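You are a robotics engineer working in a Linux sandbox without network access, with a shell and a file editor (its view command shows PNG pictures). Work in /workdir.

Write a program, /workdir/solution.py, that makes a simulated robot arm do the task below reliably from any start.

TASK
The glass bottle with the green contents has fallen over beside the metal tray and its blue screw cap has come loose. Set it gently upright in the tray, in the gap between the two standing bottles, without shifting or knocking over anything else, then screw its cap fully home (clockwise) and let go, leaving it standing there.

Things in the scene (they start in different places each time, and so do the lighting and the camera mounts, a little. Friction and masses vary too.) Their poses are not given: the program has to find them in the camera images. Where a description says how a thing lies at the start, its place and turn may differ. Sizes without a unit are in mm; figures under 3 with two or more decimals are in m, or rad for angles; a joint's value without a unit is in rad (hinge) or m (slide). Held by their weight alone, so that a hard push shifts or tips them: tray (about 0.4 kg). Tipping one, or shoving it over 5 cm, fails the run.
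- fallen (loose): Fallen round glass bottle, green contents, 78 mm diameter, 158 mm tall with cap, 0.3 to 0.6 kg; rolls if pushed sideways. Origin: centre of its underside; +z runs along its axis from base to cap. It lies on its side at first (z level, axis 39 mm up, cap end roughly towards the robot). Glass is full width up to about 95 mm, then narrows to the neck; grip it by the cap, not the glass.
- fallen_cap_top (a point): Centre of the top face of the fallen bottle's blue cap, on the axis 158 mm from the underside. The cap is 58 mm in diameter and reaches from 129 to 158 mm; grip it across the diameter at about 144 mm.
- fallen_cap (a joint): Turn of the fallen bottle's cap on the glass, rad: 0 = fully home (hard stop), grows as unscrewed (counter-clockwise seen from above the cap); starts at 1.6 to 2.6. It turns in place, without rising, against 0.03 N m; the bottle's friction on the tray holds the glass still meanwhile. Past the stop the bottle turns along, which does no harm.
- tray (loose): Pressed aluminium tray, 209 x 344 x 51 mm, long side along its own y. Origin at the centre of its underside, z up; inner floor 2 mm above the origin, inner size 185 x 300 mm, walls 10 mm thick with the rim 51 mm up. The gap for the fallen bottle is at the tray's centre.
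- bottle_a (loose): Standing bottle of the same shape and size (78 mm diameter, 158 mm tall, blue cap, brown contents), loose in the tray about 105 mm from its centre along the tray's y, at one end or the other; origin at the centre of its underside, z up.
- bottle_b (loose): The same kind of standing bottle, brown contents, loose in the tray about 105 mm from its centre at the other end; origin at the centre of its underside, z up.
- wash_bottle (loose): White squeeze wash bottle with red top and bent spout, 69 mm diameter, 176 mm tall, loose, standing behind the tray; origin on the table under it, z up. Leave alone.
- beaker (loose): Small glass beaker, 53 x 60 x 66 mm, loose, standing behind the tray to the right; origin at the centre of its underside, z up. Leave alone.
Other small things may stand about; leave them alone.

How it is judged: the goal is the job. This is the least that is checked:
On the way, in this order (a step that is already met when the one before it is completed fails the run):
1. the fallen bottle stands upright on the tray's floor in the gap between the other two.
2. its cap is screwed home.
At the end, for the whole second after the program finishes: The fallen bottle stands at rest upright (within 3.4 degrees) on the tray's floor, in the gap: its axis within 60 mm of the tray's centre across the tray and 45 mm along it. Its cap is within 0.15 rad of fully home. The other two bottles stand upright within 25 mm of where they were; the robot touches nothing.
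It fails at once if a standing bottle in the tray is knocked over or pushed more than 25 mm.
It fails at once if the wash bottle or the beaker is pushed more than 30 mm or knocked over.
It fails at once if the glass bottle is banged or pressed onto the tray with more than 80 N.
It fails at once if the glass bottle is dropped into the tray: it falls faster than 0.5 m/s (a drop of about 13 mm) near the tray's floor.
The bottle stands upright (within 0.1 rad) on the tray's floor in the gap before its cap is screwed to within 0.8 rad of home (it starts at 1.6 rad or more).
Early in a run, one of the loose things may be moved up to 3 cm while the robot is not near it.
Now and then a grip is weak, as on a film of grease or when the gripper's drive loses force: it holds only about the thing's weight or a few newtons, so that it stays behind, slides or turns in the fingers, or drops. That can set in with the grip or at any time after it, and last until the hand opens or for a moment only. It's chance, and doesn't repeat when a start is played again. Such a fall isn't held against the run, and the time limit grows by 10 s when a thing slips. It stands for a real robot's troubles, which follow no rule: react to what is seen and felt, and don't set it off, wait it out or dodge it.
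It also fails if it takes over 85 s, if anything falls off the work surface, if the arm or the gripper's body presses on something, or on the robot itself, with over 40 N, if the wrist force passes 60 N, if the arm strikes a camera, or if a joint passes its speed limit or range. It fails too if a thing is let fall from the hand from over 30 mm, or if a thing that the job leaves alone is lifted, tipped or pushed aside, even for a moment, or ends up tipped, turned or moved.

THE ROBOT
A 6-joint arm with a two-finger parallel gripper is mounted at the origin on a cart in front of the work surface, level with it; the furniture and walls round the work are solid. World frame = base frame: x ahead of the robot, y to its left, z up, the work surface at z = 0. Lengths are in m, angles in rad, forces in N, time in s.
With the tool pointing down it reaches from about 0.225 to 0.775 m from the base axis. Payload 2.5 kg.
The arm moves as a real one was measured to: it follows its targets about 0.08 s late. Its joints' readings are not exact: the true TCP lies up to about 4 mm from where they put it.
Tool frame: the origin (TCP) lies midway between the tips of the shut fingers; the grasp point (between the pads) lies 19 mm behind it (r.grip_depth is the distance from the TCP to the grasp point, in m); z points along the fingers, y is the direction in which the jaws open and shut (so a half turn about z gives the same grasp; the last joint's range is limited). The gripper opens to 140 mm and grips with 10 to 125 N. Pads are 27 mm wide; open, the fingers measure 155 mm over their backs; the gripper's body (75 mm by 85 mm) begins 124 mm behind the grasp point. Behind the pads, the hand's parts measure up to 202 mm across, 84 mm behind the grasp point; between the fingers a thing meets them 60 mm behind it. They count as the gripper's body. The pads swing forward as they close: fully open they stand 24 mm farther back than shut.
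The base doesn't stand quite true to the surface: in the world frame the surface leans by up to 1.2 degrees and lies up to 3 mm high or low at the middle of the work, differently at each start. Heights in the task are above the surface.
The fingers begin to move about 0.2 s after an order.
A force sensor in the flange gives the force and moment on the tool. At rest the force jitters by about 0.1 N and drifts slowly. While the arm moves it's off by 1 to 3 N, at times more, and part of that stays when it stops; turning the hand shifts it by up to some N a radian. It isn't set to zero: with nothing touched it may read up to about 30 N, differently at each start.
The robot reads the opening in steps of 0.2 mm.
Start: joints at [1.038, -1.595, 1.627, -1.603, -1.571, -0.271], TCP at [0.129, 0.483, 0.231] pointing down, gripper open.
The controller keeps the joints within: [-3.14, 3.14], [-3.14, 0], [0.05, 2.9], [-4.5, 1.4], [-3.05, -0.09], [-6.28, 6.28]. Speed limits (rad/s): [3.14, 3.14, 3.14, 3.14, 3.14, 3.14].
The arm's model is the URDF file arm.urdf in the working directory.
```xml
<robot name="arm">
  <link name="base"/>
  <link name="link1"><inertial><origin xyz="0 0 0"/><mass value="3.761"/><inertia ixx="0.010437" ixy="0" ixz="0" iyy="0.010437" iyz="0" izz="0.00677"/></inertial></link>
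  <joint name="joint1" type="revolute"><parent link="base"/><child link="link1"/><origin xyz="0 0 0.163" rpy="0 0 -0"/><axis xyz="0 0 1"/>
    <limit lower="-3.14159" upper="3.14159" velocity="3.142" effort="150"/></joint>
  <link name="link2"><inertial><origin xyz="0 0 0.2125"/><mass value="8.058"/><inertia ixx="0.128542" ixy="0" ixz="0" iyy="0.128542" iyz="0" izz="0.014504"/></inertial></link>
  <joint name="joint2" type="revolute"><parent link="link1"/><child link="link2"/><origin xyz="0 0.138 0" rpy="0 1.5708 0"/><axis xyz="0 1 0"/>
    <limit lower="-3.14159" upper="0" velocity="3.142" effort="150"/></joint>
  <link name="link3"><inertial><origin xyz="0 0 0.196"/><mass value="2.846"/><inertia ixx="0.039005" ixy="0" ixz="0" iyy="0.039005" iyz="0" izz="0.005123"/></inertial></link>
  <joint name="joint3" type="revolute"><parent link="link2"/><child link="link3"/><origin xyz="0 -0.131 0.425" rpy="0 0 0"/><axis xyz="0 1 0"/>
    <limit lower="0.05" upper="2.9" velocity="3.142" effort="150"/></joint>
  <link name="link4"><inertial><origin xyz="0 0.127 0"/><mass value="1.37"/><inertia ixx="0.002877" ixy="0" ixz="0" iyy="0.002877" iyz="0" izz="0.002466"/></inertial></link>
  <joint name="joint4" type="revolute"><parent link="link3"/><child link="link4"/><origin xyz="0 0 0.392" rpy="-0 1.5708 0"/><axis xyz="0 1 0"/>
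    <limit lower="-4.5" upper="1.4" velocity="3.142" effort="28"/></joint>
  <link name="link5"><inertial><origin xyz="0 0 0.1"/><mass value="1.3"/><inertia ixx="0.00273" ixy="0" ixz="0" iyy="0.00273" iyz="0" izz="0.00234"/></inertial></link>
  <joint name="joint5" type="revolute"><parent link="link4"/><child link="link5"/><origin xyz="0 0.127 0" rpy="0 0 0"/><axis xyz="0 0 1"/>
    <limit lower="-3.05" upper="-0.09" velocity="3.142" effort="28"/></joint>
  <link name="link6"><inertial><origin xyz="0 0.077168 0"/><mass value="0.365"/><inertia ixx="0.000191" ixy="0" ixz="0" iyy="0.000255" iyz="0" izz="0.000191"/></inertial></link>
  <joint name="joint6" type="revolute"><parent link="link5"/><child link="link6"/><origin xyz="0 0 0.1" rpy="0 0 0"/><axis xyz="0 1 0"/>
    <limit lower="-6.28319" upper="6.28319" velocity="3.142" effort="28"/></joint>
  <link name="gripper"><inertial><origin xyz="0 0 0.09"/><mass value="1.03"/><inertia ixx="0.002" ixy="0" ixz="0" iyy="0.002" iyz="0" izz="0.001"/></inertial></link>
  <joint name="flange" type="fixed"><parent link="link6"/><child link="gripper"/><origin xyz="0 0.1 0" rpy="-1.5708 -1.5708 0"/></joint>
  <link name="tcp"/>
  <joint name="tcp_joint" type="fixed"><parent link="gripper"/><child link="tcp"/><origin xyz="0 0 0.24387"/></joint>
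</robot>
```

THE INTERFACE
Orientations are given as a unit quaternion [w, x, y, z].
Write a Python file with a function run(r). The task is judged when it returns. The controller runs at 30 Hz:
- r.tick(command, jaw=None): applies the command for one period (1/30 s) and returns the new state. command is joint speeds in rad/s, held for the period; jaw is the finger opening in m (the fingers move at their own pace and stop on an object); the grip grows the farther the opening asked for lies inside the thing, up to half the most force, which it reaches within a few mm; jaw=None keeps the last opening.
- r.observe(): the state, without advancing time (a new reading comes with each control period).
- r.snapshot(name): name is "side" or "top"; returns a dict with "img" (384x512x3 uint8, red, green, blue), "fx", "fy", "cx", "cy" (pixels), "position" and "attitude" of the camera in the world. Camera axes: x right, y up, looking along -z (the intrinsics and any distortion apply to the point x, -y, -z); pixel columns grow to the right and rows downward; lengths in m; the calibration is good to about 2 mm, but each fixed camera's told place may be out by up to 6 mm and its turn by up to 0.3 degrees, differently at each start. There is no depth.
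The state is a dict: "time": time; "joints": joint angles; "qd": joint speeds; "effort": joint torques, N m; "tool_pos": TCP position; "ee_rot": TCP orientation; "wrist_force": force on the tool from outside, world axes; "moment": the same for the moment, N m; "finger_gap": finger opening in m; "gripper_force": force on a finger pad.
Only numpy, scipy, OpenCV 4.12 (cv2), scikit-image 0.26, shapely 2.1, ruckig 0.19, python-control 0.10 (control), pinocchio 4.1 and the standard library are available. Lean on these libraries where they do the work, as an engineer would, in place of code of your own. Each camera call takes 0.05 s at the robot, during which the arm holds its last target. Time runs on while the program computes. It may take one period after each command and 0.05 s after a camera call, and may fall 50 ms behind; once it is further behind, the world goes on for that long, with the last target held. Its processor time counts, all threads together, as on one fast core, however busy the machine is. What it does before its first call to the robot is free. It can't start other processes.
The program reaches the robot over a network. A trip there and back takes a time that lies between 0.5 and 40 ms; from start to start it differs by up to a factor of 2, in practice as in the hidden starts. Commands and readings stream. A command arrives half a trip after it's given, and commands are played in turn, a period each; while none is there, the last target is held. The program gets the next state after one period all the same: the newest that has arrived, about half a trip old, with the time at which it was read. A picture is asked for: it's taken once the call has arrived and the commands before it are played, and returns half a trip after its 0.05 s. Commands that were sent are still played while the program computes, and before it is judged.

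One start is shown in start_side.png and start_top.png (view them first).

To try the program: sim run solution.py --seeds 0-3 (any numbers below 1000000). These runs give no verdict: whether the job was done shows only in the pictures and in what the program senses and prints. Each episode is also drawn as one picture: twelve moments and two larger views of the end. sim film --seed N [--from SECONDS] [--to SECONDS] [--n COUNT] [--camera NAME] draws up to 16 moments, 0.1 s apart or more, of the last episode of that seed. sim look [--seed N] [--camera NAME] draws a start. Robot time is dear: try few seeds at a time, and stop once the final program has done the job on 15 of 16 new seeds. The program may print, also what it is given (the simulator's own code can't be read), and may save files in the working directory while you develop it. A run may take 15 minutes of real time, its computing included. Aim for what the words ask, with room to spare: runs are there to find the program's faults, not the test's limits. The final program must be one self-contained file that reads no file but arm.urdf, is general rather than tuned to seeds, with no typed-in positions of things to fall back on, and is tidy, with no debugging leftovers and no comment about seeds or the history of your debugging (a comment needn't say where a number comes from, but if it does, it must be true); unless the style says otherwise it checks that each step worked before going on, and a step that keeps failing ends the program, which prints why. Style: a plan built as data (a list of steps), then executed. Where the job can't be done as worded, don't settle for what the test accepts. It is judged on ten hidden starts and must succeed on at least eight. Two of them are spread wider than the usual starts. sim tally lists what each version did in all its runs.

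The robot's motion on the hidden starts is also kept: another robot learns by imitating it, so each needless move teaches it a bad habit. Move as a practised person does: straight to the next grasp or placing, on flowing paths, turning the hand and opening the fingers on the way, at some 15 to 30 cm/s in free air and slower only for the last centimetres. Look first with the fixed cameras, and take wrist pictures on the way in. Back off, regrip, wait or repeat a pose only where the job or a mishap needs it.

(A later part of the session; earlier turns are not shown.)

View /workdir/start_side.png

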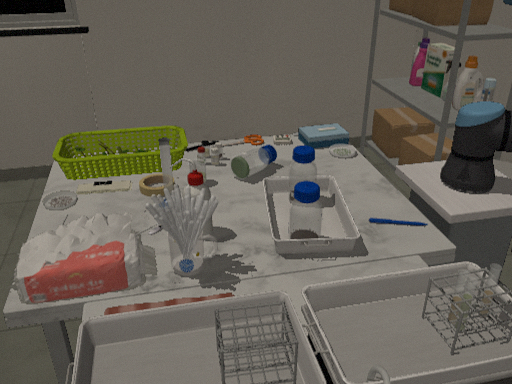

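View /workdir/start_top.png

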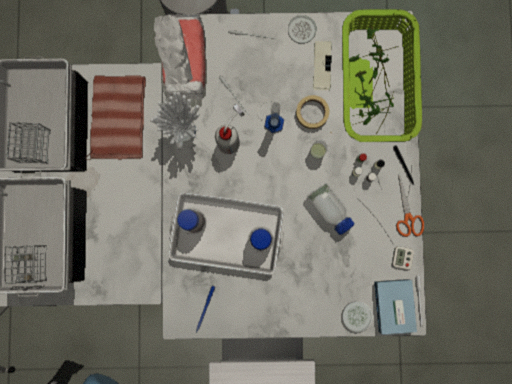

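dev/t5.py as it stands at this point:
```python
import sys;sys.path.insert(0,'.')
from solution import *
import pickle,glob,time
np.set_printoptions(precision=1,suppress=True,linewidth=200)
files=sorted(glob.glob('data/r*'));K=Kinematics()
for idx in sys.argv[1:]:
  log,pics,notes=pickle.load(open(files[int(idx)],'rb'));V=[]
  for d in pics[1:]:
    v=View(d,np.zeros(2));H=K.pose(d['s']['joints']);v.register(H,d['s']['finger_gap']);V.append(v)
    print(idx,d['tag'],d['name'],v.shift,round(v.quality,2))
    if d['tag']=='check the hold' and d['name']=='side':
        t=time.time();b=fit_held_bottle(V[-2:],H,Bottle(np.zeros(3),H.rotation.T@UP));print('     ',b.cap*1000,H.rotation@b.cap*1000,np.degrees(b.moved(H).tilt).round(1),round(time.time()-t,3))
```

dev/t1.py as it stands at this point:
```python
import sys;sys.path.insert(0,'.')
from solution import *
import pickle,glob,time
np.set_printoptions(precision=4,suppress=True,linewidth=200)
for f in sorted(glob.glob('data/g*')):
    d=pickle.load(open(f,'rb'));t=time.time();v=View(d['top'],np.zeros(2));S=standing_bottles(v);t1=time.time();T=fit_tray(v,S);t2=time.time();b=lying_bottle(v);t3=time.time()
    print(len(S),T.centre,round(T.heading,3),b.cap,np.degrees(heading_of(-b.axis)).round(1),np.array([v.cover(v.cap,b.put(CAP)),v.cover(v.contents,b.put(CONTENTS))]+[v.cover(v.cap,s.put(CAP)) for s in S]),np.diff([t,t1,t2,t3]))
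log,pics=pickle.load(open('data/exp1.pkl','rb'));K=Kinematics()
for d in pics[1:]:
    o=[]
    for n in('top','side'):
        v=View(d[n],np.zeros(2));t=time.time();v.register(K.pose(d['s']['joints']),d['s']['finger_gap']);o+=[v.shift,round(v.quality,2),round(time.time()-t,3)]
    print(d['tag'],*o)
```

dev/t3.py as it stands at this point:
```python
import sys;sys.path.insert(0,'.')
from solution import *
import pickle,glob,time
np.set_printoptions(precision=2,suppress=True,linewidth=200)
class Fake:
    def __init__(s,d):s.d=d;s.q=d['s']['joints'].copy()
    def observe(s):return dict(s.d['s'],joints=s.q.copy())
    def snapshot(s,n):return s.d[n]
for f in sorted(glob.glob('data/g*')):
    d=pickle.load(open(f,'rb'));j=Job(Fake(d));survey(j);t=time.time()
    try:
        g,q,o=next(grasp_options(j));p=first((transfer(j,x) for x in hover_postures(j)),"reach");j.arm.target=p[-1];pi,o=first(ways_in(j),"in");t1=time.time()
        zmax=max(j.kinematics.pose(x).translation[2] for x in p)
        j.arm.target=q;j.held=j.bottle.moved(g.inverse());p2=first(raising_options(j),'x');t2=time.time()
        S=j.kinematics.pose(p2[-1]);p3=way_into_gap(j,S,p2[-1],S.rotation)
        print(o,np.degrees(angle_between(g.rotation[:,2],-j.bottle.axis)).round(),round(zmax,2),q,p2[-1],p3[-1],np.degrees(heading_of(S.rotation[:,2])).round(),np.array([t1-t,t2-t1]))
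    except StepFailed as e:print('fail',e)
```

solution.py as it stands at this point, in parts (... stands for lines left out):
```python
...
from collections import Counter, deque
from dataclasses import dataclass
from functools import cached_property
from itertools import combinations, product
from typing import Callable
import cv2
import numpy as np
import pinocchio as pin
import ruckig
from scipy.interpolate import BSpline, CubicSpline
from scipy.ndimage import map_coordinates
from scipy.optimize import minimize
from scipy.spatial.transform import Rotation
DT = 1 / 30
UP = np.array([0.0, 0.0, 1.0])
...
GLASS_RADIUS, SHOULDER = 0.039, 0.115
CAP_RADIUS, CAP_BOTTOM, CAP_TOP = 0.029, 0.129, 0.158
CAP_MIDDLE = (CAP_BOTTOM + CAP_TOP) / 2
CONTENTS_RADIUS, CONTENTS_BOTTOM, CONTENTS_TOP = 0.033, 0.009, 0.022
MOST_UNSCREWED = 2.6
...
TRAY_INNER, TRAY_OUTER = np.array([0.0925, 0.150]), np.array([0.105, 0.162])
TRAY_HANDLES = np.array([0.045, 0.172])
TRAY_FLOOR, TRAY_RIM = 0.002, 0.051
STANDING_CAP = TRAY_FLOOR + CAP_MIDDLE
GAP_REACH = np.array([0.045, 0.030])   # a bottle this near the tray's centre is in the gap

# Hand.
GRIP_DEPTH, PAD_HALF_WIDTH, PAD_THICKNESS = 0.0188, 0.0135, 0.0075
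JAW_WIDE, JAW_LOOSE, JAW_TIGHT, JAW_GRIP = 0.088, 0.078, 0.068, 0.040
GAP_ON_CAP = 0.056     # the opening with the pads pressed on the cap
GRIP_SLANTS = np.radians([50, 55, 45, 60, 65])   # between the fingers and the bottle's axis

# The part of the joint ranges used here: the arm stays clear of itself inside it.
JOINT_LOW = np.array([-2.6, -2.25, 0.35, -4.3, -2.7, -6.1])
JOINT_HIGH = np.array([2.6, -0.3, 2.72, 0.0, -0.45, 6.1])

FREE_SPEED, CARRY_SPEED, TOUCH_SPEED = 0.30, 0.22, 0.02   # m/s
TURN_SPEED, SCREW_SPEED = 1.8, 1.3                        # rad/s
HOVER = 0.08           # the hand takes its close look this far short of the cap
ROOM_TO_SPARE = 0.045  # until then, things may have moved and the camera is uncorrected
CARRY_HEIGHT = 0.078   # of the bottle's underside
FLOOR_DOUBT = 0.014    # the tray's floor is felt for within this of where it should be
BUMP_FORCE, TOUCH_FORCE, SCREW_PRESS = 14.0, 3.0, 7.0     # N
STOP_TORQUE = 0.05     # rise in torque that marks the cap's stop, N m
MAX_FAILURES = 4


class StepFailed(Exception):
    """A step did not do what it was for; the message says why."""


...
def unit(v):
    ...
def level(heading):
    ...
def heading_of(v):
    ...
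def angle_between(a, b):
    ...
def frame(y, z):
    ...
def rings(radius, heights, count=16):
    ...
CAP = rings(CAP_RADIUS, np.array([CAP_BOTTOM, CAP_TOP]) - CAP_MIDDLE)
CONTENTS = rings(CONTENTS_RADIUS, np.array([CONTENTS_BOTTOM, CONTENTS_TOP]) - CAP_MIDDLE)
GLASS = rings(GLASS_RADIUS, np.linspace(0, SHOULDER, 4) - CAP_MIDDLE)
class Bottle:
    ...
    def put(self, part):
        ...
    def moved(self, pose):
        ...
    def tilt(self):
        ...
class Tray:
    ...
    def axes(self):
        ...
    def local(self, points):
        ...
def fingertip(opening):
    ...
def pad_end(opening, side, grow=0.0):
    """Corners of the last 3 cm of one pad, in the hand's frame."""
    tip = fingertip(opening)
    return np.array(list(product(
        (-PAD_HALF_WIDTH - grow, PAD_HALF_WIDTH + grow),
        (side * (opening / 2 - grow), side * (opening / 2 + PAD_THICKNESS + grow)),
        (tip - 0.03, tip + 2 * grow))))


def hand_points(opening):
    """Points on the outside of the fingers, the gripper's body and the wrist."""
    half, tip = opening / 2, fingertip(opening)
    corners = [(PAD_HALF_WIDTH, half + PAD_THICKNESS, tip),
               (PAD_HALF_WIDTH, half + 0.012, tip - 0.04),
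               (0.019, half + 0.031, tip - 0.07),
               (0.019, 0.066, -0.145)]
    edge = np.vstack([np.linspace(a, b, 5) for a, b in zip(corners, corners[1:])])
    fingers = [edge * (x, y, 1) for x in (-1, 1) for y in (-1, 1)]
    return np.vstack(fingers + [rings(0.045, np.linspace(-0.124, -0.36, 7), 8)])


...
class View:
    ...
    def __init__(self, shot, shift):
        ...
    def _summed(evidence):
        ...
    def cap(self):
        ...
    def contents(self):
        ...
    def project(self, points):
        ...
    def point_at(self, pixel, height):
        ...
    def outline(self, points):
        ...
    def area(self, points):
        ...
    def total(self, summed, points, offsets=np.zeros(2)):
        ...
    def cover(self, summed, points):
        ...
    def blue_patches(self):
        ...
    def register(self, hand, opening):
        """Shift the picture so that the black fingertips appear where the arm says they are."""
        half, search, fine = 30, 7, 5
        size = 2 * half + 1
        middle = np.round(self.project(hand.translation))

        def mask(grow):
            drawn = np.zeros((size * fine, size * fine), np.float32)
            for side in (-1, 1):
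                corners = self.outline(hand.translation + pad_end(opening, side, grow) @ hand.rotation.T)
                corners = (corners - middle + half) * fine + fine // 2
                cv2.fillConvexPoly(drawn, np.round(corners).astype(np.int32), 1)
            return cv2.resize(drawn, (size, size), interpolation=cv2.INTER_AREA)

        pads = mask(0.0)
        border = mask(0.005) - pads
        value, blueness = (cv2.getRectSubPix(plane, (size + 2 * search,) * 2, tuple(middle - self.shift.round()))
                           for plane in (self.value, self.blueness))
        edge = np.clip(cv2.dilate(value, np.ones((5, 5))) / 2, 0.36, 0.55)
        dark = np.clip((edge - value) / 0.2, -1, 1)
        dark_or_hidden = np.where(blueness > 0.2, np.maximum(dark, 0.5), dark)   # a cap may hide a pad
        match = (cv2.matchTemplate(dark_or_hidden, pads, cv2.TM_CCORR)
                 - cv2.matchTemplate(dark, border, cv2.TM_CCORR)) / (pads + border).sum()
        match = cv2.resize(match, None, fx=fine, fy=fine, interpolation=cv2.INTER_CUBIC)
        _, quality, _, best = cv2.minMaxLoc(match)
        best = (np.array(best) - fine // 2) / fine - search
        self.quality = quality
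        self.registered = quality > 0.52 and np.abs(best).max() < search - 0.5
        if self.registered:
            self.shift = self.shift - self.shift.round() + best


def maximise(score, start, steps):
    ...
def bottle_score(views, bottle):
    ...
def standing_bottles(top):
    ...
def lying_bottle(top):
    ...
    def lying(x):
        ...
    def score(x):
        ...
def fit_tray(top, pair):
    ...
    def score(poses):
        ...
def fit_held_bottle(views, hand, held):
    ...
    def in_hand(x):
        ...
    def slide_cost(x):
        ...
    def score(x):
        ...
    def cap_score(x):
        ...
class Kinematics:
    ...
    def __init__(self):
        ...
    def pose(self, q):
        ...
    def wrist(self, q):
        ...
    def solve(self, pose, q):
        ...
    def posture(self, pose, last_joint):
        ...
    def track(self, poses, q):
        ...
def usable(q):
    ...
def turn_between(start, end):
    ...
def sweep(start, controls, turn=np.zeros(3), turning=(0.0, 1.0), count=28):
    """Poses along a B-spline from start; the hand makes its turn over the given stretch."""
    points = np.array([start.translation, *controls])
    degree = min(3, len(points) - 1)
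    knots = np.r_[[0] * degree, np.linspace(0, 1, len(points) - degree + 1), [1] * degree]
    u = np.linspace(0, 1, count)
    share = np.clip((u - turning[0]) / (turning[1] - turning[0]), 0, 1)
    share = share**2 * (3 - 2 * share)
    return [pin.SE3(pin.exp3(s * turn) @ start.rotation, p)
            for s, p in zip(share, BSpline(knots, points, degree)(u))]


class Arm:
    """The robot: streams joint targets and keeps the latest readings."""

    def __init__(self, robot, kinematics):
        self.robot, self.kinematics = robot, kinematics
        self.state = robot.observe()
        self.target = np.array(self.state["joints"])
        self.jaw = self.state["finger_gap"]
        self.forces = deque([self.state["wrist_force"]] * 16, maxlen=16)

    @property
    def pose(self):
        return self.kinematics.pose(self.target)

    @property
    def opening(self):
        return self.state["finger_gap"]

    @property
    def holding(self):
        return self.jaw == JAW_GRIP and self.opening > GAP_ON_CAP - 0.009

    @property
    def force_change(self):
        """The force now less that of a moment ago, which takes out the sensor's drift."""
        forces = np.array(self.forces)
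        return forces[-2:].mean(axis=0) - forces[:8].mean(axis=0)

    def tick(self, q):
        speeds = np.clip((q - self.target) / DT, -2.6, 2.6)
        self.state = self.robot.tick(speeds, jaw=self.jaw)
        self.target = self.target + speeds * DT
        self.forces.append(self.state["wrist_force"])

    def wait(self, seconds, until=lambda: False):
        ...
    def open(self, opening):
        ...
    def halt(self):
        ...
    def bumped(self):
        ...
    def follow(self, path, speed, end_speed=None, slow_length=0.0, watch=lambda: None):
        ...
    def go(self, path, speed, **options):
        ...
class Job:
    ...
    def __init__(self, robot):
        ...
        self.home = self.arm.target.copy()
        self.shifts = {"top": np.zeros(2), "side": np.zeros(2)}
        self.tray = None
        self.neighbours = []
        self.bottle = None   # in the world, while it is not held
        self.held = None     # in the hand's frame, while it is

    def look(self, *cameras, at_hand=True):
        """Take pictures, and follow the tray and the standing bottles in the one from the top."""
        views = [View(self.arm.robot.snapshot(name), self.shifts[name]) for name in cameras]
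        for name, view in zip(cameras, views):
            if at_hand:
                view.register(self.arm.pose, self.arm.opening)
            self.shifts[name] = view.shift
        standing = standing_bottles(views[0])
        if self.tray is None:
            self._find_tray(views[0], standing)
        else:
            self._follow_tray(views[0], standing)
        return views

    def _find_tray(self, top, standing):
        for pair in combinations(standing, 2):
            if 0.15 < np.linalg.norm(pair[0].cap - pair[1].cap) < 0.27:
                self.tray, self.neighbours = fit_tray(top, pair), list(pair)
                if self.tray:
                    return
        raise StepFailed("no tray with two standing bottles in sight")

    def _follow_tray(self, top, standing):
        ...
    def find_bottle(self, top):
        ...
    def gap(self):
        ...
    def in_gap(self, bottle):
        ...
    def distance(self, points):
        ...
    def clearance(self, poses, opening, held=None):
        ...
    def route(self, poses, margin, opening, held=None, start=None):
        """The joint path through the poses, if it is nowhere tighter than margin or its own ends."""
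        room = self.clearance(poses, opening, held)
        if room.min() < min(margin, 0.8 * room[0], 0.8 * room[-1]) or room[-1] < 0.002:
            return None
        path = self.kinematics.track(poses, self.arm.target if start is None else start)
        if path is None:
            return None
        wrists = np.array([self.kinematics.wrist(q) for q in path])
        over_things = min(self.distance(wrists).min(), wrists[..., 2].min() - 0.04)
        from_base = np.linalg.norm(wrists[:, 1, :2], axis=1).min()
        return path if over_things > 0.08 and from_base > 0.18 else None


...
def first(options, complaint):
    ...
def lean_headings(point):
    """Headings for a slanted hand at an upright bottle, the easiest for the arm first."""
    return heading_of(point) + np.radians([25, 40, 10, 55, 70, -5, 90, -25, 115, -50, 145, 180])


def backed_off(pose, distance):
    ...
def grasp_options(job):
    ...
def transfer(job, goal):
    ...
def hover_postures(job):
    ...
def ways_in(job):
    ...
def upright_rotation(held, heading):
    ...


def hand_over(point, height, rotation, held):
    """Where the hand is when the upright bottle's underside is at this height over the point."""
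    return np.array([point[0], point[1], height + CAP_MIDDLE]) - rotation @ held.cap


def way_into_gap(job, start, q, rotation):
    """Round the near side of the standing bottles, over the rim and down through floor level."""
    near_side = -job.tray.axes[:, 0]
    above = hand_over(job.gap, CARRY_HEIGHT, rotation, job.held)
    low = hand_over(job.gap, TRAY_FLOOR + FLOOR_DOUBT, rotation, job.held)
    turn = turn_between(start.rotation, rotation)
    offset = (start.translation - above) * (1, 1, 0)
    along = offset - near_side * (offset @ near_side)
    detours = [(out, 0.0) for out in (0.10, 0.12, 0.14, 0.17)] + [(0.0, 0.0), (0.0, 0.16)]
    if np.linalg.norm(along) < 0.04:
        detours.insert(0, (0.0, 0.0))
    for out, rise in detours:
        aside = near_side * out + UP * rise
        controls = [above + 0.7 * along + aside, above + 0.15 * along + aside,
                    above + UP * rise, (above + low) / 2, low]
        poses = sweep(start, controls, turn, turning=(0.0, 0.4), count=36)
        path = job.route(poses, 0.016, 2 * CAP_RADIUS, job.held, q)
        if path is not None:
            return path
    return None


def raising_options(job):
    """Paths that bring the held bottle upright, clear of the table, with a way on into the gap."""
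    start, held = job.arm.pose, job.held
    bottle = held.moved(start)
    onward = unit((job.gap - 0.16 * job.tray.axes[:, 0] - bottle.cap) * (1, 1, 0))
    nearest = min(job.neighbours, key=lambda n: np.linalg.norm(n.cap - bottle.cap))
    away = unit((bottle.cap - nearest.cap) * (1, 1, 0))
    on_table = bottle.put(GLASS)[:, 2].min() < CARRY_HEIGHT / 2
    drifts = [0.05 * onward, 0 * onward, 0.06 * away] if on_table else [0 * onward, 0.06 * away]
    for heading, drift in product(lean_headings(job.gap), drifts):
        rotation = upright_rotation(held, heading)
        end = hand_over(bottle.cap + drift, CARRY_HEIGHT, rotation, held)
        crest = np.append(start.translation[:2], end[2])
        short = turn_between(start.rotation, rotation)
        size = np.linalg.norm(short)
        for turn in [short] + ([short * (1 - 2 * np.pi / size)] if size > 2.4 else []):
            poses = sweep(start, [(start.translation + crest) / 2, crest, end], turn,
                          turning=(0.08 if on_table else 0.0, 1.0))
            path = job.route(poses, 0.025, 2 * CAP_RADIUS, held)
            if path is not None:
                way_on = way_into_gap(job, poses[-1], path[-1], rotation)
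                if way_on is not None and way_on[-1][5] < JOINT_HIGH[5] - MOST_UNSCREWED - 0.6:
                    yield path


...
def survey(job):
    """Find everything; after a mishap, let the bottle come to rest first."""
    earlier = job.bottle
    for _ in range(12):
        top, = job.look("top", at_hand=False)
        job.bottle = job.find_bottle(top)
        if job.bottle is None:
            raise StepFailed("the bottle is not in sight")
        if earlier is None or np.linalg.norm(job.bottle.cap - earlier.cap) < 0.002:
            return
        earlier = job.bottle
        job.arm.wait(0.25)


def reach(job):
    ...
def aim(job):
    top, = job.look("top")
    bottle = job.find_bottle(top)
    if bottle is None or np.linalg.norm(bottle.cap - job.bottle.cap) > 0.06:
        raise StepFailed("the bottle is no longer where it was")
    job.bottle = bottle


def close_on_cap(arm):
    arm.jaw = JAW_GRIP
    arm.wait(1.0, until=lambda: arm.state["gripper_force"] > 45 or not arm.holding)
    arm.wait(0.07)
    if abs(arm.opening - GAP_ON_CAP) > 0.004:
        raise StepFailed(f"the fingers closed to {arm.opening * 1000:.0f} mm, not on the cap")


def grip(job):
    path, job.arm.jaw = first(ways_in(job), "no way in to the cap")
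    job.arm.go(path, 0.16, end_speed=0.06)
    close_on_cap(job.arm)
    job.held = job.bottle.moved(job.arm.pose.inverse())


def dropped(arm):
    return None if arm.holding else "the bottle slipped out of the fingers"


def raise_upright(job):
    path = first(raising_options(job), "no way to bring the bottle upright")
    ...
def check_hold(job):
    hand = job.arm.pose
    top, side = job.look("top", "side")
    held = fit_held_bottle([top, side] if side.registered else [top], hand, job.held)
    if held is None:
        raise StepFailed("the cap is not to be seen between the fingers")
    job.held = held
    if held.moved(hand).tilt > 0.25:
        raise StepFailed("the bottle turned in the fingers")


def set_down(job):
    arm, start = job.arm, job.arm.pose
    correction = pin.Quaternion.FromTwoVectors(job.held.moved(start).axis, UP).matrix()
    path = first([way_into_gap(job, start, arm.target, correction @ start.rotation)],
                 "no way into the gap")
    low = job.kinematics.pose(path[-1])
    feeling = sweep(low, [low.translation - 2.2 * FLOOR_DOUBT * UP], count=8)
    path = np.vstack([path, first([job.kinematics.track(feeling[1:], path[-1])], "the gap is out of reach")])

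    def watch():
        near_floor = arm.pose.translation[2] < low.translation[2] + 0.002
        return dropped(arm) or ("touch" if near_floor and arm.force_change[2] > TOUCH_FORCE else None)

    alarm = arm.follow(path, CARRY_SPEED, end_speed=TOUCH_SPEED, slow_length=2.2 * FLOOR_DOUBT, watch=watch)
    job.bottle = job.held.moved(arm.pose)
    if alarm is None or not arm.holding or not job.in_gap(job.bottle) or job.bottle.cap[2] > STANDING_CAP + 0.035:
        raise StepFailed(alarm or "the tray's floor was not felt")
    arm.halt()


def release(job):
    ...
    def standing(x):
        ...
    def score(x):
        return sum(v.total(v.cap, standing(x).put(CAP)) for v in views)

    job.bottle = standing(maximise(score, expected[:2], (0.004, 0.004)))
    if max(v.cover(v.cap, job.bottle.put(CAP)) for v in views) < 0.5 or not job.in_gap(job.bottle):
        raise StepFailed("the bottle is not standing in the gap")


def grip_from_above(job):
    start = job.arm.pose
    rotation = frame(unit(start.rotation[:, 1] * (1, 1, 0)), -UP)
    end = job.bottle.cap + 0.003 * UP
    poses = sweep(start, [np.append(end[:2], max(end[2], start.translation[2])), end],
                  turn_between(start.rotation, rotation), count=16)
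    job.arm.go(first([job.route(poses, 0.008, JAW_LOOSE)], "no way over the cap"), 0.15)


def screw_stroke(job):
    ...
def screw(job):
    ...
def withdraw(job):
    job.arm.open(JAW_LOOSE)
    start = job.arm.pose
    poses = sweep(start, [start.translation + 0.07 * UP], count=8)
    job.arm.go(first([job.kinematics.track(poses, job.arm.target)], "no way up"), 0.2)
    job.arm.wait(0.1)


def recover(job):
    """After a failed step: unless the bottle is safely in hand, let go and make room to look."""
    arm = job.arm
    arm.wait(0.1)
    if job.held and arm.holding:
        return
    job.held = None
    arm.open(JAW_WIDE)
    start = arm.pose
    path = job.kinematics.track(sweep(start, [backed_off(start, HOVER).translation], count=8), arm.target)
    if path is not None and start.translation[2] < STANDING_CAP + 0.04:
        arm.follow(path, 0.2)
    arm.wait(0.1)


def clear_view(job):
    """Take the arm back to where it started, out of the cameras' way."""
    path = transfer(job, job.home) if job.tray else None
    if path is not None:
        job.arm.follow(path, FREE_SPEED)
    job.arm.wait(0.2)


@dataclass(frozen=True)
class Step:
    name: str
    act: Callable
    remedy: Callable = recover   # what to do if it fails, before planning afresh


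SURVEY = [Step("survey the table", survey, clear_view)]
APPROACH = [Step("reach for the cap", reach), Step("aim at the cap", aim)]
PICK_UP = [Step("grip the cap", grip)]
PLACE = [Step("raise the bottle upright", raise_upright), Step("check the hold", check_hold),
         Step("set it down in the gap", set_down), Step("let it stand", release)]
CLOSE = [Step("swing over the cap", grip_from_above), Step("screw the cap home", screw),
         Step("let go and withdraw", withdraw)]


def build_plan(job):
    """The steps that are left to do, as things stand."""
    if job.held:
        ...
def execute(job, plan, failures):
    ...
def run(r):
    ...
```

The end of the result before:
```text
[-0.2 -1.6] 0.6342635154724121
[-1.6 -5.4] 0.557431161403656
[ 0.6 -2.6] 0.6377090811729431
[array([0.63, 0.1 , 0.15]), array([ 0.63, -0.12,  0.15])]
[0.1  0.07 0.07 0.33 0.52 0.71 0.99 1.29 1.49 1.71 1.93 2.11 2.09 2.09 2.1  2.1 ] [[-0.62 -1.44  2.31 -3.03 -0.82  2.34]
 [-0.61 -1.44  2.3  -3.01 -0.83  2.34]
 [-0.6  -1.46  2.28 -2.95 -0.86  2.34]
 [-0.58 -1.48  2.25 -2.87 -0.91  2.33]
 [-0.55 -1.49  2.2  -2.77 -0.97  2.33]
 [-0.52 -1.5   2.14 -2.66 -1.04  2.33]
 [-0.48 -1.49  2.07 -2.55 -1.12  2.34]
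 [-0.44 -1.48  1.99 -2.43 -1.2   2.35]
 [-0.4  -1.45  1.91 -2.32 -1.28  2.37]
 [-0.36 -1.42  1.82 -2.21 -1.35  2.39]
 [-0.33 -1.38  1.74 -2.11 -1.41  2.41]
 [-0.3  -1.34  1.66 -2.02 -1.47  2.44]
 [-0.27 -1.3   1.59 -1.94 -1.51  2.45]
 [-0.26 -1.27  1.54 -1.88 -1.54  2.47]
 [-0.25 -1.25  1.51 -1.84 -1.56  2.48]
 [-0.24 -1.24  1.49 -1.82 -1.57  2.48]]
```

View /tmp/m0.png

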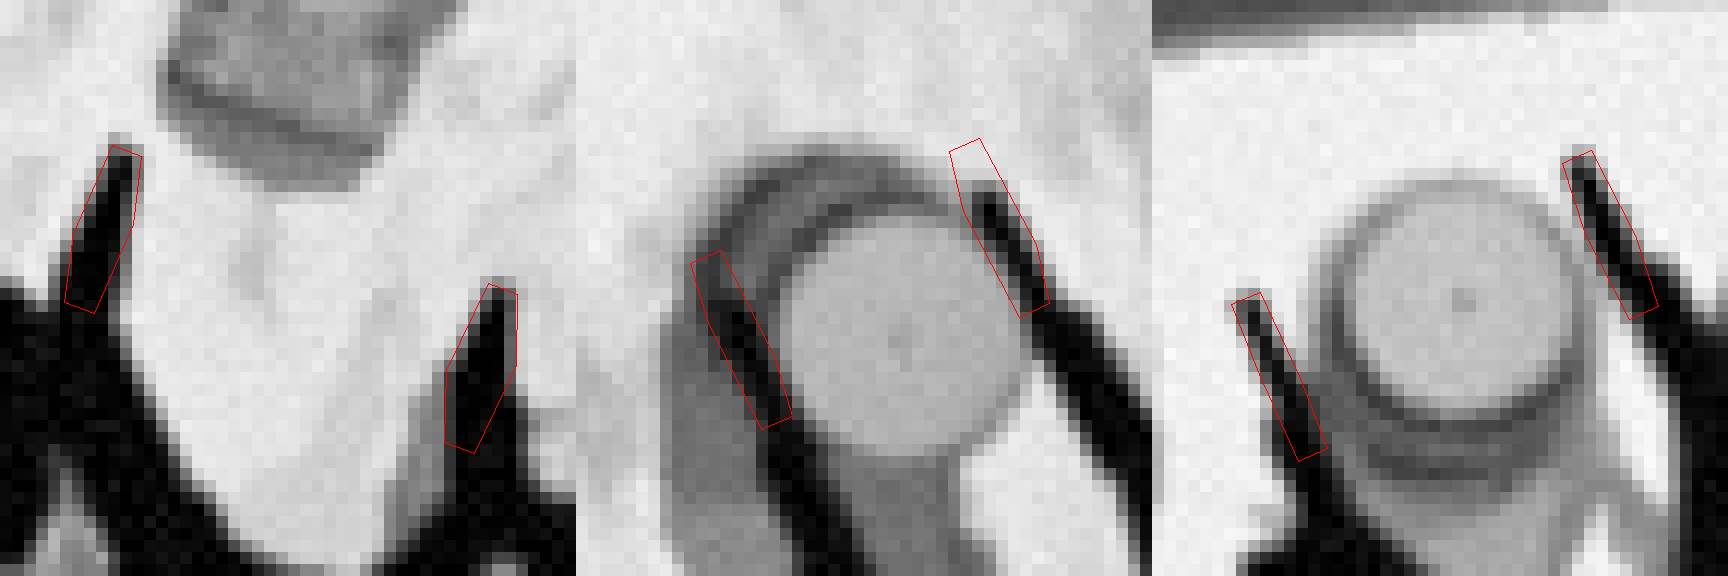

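```bash
cd /workdir; python - <<'E'
s=open('solution.py').read()
def rep(a,b):
    global s
    assert a in s,a
    s=s.replace(a,b)
def between(a,b,new):
    global s
    i=s.index(a);j=s.index(b,i);s=s[:i]+new+s[j:]
rep('''        edge = np.clip(cv2.dilate(value, np.ones((5, 5))) / 2, 0.36, 0.55)
        dark = np.clip((edge - value) / 0.2, -1, 1)
''','''        black = np.percentile(value, 3)
        dark = np.clip((black + 0.28 - value) / 0.15, -1, 1)
''')
rep("last 3 cm of one pad","last 2 cm of one pad")
rep("(tip - 0.03, tip + 2 * grow)","(tip - 0.02, tip + 2 * grow)")
rep("tip - 0.07)","tip - 0.075)")
rep("0.088, 0.078, 0.068","0.088, 0.075, 0.068")
rep("if room.min() < min(margin, 0.8 * room[0], 0.8 * room[-1]) or room[-1] < 0.002:","if room.min() < min(margin, 0.8 * min(room[0], room[-1]) - 0.001) or room[-1] < 0.002:")
rep("[25, 40, 10, 55, 70, -5, 90, -25, 115, -50, 145, 180]","[25, 10, 40, 55, -5, 70, -20, 90, 115, -50, 145, 180]")
between("def way_into_gap","def raising_options",'''def way_into_gap(job, start, q, rotation, rise=0.0):
    """Round the near side of the standing bottles (or, with a rise, over them) and down into the gap."""
    near_side = -job.tray.axes[:, 0]
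    above = hand_over(job.gap, CARRY_HEIGHT, rotation, job.held)
    low = hand_over(job.gap, TRAY_FLOOR + FLOOR_DOUBT, rotation, job.held)
    turn = turn_between(start.rotation, rotation)
    offset = (start.translation - above) * (1, 1, 0)
    along = offset - near_side * (offset @ near_side)
    for out in (0.0, 0.08, 0.10, 0.12, 0.14, 0.17):
        aside = near_side * out + UP * rise
        controls = [above + 0.75 * along + aside, above + 0.15 * along + aside,
                    above + UP * rise, (above + low) / 2, low]
        poses = sweep(start, controls, turn, turning=(0.0, 0.4), count=36)
        path = job.route(poses, 0.018, GAP_ON_CAP, job.held, q)
        if path is not None:
            return path
    return None


''')
between("    for heading, drift in product(lean_headings(job.gap)","# ------",'''    for rise, heading, drift in product(CARRY_RISES, lean_headings(job.gap), drifts):
        rotation = upright_rotation(held, heading)
        letting_go = pin.SE3(rotation, hand_over(job.gap, -0.004, rotation, held))
        q = job.kinematics.posture(letting_go, 0.0)
        if q is None or job.clearance([letting_go], JAW_LOOSE)[0] < 0.008:
            continue
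        end = hand_over(bottle.cap + drift, CARRY_HEIGHT, rotation, held)
        crest = np.append(start.translation[:2], end[2])
        short = turn_between(start.rotation, rotation)
        size = np.linalg.norm(short)
        for turn in [short] + ([short * (1 - 2 * np.pi / size)] if size > 2.4 else []):
            poses = sweep(start, [(start.translation + crest) / 2, crest, end], turn,
                          turning=(0.08 if on_table else 0.0, 1.0))
            path = job.route(poses, 0.025, GAP_ON_CAP, held)
            if path is not None and way_into_gap(job, poses[-1], path[-1], rotation, rise) is not None:
                yield path


''')
rep("FLOOR_DOUBT = ","CARRY_RISES = (0.0, 0.16)   # more height, if there is no way round the standing bottles\nFLOOR_DOUBT = ")
rep('''BUMP_FORCE, TOUCH_FORCE, SCREW_PRESS = 14.0, 3.0, 7.0     # N
STOP_TORQUE = 0.05     # rise in torque that marks the cap's stop, N m
''','''BUMP_FORCE, TOUCH_FORCE, FIRM_GRIP = 14.0, 3.0, 40.0      # N
SCREW_PRESSES = (8.0, 11.0, 14.0, 14.0)                   # N, for each try
SCREW_STROKE = MOST_UNSCREWED + 0.7
STOP_TORQUE = 0.08     # N m; a cap that is not yet home takes only 0.03
''')
between("def close_on_cap","def grip(job)",'''def close_on_cap(arm):
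    """Close the fingers, and once more if they do not take hold firmly."""
    opening = arm.jaw
    for _ in range(2):
        arm.jaw = JAW_GRIP
        arm.wait(0.8, until=lambda: arm.state["gripper_force"] > FIRM_GRIP or not arm.holding)
        arm.wait(0.07)
        if abs(arm.opening - GAP_ON_CAP) > 0.004:
            raise StepFailed(f"the fingers closed to {arm.opening * 1000:.0f} mm, not on the cap")
        if arm.state["gripper_force"] > FIRM_GRIP:
            return
        arm.open(opening)
    raise StepFailed("the grip is weak")


''')
between("def set_down","def recover",'''def lower(job, path):
    """Follow the path to just above the floor, then feel on down until the bottle stands."""
    arm = job.arm
    low = job.kinematics.pose(path[-1])
    depth = 2.2 * FLOOR_DOUBT
    feeling = job.kinematics.track(sweep(low, [low.translation - depth * UP], count=8)[1:], path[-1])
    path = np.vstack([path, first([feeling], "the floor is out of reach")])
    hanging = arm.force[2]

    def watch():
        height = arm.pose.translation[2] - low.translation[2]
        touched = height < 0.002 and arm.force_change[2] > TOUCH_FORCE
        touched_early = height < 0.03 and arm.force[2] - hanging > 2 * TOUCH_FORCE
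        return dropped(arm) or ("touched" if touched or touched_early else None)

    alarm = arm.follow(path, CARRY_SPEED, end_speed=TOUCH_SPEED, slow_length=depth, watch=watch)
    arm.halt()
    job.bottle = job.held.moved(arm.pose)
    if alarm is None or not arm.holding or job.bottle.cap[2] > STANDING_CAP + FLOOR_DOUBT + 0.035:
        raise StepFailed(alarm or "the floor was not felt")


def set_down(job):
    start = job.arm.pose
    correction = pin.Quaternion.FromTwoVectors(job.held.moved(start).axis, UP).matrix()
    lower(job, first((way_into_gap(job, start, job.arm.target, correction @ start.rotation, rise)
                      for rise in CARRY_RISES), "no way into the gap"))


def release(job):
    job.arm.open(JAW_LOOSE)
    job.arm.wait(0.1)
    job.held = None
    felt = job.bottle.cap
    height = felt[2] if abs(felt[2] - STANDING_CAP) < FLOOR_DOUBT else STANDING_CAP
    top = job.look()

    def standing(x):
        return Bottle(np.array([x[0], x[1], height]), UP)

    job.bottle = standing(maximise(lambda x: top.total(top.cap, standing(x).put(CAP)), felt[:2], (0.004, 0.004)))
    if top.cover(top.cap, job.bottle.put(CAP)) < 0.5 or not job.in_gap(job.bottle):
        raise StepFailed("the bottle is not standing in the gap")


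def swing_over(job):
    start = job.arm.pose
    rotation = frame(unit(start.rotation[:, 1] * (1, 1, 0)), -UP)
    end = job.bottle.cap + 0.005 * UP   # keeps the fingertips off the glass
    poses = sweep(start, [np.append(end[:2], max(end[2], start.translation[2])), end],
                  turn_between(start.rotation, rotation), count=16)
    job.arm.jaw = JAW_LOOSE
    job.arm.go(first([job.route(poses, 0.005, JAW_LOOSE)], "no way over the cap"), 0.15)
    job.arm.wait(0.1)


def screw_stroke(job, press):
    """Grip, turn clockwise while pressing so that the glass stays put, and let go.

    The torque reading drifts as the hand turns, so only its jumps count: up at the stop,
    which ends the turn, and down on letting go, which is returned.
    """
    arm = job.arm
    free = arm.force[2]
    close_on_cap(arm)
    start, q = arm.pose, arm.target
    end = min(SCREW_STROKE, JOINT_HIGH[5] - q[5])
    turned = speed = sunk = 0.0
    torques = []
    while turned < end - 1e-3:
        speed = min(SCREW_SPEED, speed + 5 * DT, np.sqrt(10 * (end - turned)))
        turned = min(end, turned + speed * DT)
        sunk += 0.0004 * np.clip(press - (arm.force[2] - free), -15, 15) * DT
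        sunk = np.clip(sunk, -0.005, 0.004)
        q = job.kinematics.solve(start * pin.SE3(pin.exp3(turned * UP), sunk * UP), q)
        arm.tick(q)
        if not arm.holding:
            break
        torques.append(arm.state["moment"][2])
        if turned > 0.7:
            before, lately, now = (np.mean(torques[i - 2:i or None]) for i in (-8, -4, 0))
            if (now - lately) - (lately - before) > STOP_TORQUE and now - lately > STOP_TORQUE / 2:
                end = min(end, turned + 0.25)
    arm.jaw = JAW_LOOSE
    arm.wait(0.17)
    twisted = arm.torque
    arm.open(JAW_LOOSE)
    arm.wait(0.07)
    print('DBG turned',turned,'sunk',sunk,'drop',twisted - arm.torque)
    return twisted - arm.torque


def screw(job):
    arm = job.arm
    for press in SCREW_PRESSES:
        if JOINT_HIGH[5] - arm.target[5] < 1.5:
            arm.go(np.linspace(arm.target, arm.target - np.pi * np.eye(6)[5], 8), FREE_SPEED)
            arm.wait(0.1)
        if screw_stroke(job, press) > STOP_TORQUE:
            return
    raise StepFailed("the cap's stop was not felt")


def withdraw(job):
    start = job.arm.pose
    poses = sweep(start, [start.translation + 0.07 * UP], count=8)
    job.arm.go(first([job.kinematics.track(poses, job.arm.target)], "no way up"), 0.2)
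    job.arm.wait(0.1)
    side = job.view("side")
    if side.cover(side.cap, job.bottle.put(CAP)) < 0.2:
        raise StepFailed("the bottle did not stay standing")


''')
rep('grip_from_above','swing_over')
rep('"let go and withdraw"','"withdraw"')
between("    def look(self","    def _find_tray",'''    def view(self, camera, at_hand=True):
        view = View(self.arm.robot.snapshot(camera), self.shifts[camera])
        if at_hand:
            view.register(self.arm.pose, self.arm.opening)
            self.shifts[camera] = view.shift
        return view

    def look(self, at_hand=True):
        """The view from the top, in which the tray and the standing bottles are kept track of."""
        top = self.view("top", at_hand)
        if self.tray is None:
            self._find_tray(top, standing_bottles(top))
        else:
            self._follow_tray(top, standing_bottles(top))
        return top

''')
rep('top, = job.look("top", at_hand=False)','top = job.look(at_hand=False)')
rep('''    top, = job.look("top")
    bottle = job.find_bottle(top)''','''    bottle = job.find_bottle(job.look())''')
rep('top, side = job.look("top", "side")','top, side = job.look(), job.view("side")')
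rep('''        self.forces = deque([self.state["wrist_force"]] * 16, maxlen=16)''','''        self.history = deque([self.state] * 16, maxlen=16)''')
between("    @property\n    def force_change","    def tick",'''    def _mean(self, key, first, last=None):
        return np.mean([state[key] for state in list(self.history)[first:last]], axis=0)

    @property
    def force(self):
        return self._mean("wrist_force", -2)

    @property
    def force_change(self):
        """The force now less that of a moment ago, which takes out the sensor's drift."""
        return self.force - self._mean("wrist_force", 0, 8)

    @property
    def torque(self):
        """About the vertical."""
        return self._mean("moment", -4)[2]

''')
rep('self.forces.append(self.state["wrist_force"])','self.history.append(self.state)')
open('solution.py','w').write(s)
E
OMP_NUM_THREADS=1 python dev/t5.py -4 -3 -2 -1;  OMP_NUM_THREADS=1 python dev/t1.py | tail -13;OMP_NUM_THREADS=1 python dev/t3.py
```

```text
-4 aim at the cap top [1.6 4.2] 0.66
-4 check the hold top [1.6 3.6] 0.73
-4 check the hold side [-3.4 -1.4] 0.77
      [-3.7  0.   4.1] [4.7 3.  0.2] 0.1 0.084
-4 check the hold top [1.6 3.4] 0.7
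-4 check the hold side [-4.2 -2. ] 0.78
      [-4.1  0.   3.9] [4.7 3.  0.5] 2.5 0.093
-4 check the hold top [1.6 3.4] 0.68
-4 check the hold side [-4.4 -2.2] 0.78
      [-4.2  0.   3.6] [4.6 3.  0.5] 4.5 0.09
-4 check the hold top [1.6 3.4] 0.66
-4 check the hold side [-4.4 -2.2] 0.76
      [-4.2  0.   3.9] [4.8 3.1 0.2] 6.9 0.089
-4 end top [1.6 3.4] 0.71
-4 end side [-4.4 -2.2] 0.81
-3 aim at the cap top [1.6 4.2] 0.66
-3 check the hold top [1.6 3.6] 0.73
-3 check the hold side [-3.4 -1.4] 0.77
      [-4.   0.   4.1] [4.8 3.1 0.4] 0.0 0.086
-3 let it stand top [1.4 2.6] 0.66
-3 end top [0. 0.] 0.39
-3 end side [-4.6 -2. ] 0.82
-2 aim at the cap top [-0.6  0.6] 0.67
-2 check the hold top [-0.2  0.6] 0.6
-2 check the hold side [0. 1.] 0.71
      [-1.   0.  -0.8] [0.  0.  1.2] 1.5 0.053
-2 let it stand top [-0.4 -0.4] 0.66
-2 end top [0. 0.] 0.42
-2 end side [-0.8  0.6] 0.77
-1 aim at the cap top [-0.4 -0.6] 0.64
-1 check the hold top [-0.4 -2.4] 0.65
-1 check the hold side [-2.2  2.6] 0.67
      [-0.9  0.  -3. ] [-1.7 -0.8  2.4] 0.7 0.075
-1 let it stand top [ 0.6 -2.6] 0.62
-1 survey the table top [-0.4 -4.6] 0.6
-1 survey the table top [-0.4 -4.6] 0.61
-1 aim at the cap top [ 0.4 -2.2] 0.56
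-1 end top [0. 0.] 0.2
-1 end side [-2.6  2.6] 0.6
hover [1.6 4.4] 0.67 0.01 [-3.2 -1.6] 0.77 0.009
at [1.8 4.4] 0.69 0.011 [-0.6 -3.6] 0.77 0.011
closed [2.  3.6] 0.67 0.011 [-2.2 -2.4] 0.75 0.01
lifted [1.6 4.4] 0.67 0.009 [-3.2 -1.4] 0.76 0.009
rolled [1.8 4.4] 0.67 0.011 [-3.2 -1.4] 0.78 0.009
over [1.4 3.6] 0.67 0.01 [-3.8 -2.4] 0.76 0.009
above [1.6 3.4] 0.63 0.011 [-4.2 -1.6] 0.8 0.009
touched [1.4 2.6] 0.61 0.013 [0. 0.] 0.8 0.013
opened [1.4 2.6] 0.65 0.013 [-3.8 -1.8] 0.76 0.013
vertical [0. 0.] 0.36 0.014 [-4.4 -1.8] 0.76 0.012
closed2 [0. 0.] 0.44 0.013 [-4.4 -1.8] 0.76 0.013
screwed [0. 0.] 0.43 0.012 [0. 0.] 0.78 0.013
end [0. 0.] 0.35 0.012 [-4.6 -1.8] 0.82 0.013
0.088 50.0 0.27 [-1.19 -1.5   2.43 -2.66 -0.89 -1.32] [-1.21 -1.58  1.86 -1.34 -0.83  0.87] [-0.65 -1.74  2.34 -2.25 -0.7   1.68] 49.0 [0.06 0.07]
0.088 50.0 0.25 [-0.77 -1.43  2.56 -3.34 -1.25 -0.4 ] [-1.07 -1.82  2.18 -1.88 -0.7   1.5 ] [-0.49 -1.53  2.29 -2.89 -0.85  2.32] 31.0 [0.05 0.04]
0.088 50.0 0.28 [-0.63 -1.32  2.44 -3.38 -1.59  0.02] [-1.12 -1.86  2.3  -2.28 -0.73  1.92] [-0.52 -1.69  2.5  -3.1  -1.03  2.61] 13.0 [0.05 0.05]
0.088 50.0 0.25 [-1.33 -1.53  2.35 -2.28 -0.88 -1.76] [-1.24 -1.48  1.73 -1.16 -0.95  0.65] [-0.66 -1.52  2.07 -1.98 -0.71  1.39] 59.0 [0.04 0.46]
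0.088 50.0 0.25 [-0.77 -1.41  2.55 -3.39 -1.39 -0.22] [-1.1  -1.6   1.91 -1.51 -0.76  1.08] [-0.51 -1.42  2.09 -2.53 -0.74  1.96] 46.0 [0.04 0.07]
0.088 50.0 0.25 [-1.29 -1.49  2.28 -2.15 -0.9   1.24] [-1.27 -1.59  1.85 -1.24 -0.88  3.9 ] [-0.54 -1.64  2.28 -2.37 -0.71  4.92] 51.0 [0.04 0.07]
0.088 50.0 0.25 [-0.47 -1.39  2.53 -3.4  -1.7   0.15] [-1.   -1.99  2.39 -2.33 -0.75  2.03] [-0.35 -1.44  2.26 -3.16 -1.12  2.72] 15.0 [0.03 0.06]
0.088 50.0 0.25 [-1.23 -1.42  2.34 -2.65 -0.89 -1.32] [-1.3  -1.8   2.19 -1.97 -0.7   1.59] [-0.36 -1.46  2.29 -3.16 -1.11  2.71] 15.0 [0.03 0.07]
0.088 50.0 0.25 [-0.44 -1.44  2.61 -3.43 -1.63  0.07] [-0.9  -1.51  1.77 -1.24 -0.89  0.75] [-0.38 -1.45  2.01 -2.03 -0.7   1.45] 73.0 [0.05 0.09]
0.088 55.0 0.25 [-1.09 -1.75  2.72 -3.01 -1.17 -0.65] [-1.44 -2.23  2.45 -1.76 -0.61  1.52] [-0.5  -1.44  2.37 -3.34 -1.05  2.73] 9.0 [0.11 0.06]
0.088 50.0 0.27 [-0.79 -1.48  2.66 -3.45 -1.61  0.05] [-1.27 -1.58  1.84 -1.24 -0.89  0.75] [-0.53 -1.63  2.27 -2.37 -0.71  1.78] 52.0 [0.06 0.08]
0.088 50.0 0.27 [-0.95 -1.38  2.39 -3.   -0.99 -0.89] [-1.   -1.34  1.57 -1.23 -0.88  0.77] [-0.59 -1.59  2.13 -1.91 -0.72  1.31] 66.0 [0.05 0.08]
0.088 50.0 0.25 [-1.21 -1.59  2.66 -3.1  -1.02 -0.81] [-1.23 -1.47  1.7  -1.13 -0.97  0.61] [-0.75 -1.72  2.21 -1.76 -0.74  1.17] 62.0 [0.04 0.44]
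0.088 50.0 0.25 [-1.07 -1.56  2.59 -2.97 -0.96 -0.98] [-1.2  -1.96  2.27 -1.83 -0.7   1.5 ] [-0.27 -1.59  2.41 -3.14 -1.07  2.66] 24.0 [0.04 0.05]
0.088 50.0 0.25 [-0.61 -1.38  2.51 -3.37 -1.37 -0.24] [-0.99 -1.77  2.23 -2.26 -0.72  1.88] [-0.34 -1.66  2.48 -3.11 -1.04  2.63] 22.0 [0.06 0.14]
Traceback (most recent call last):
  File "/workdir/dev/t3.py", line 16, in <module>
    print(o,np.degrees(angle_between(g.rotation[:,2],-j.bottle.axis)).round(),round(zmax,2),q,p2[-1],p3[-1],np.degrees(heading_of(S.rotation[:,2])).round(),np.array([t1-t,t2-t1]))
                                                                                                     ~~^^^^
TypeError: 'NoneType' object is not subscriptable
```

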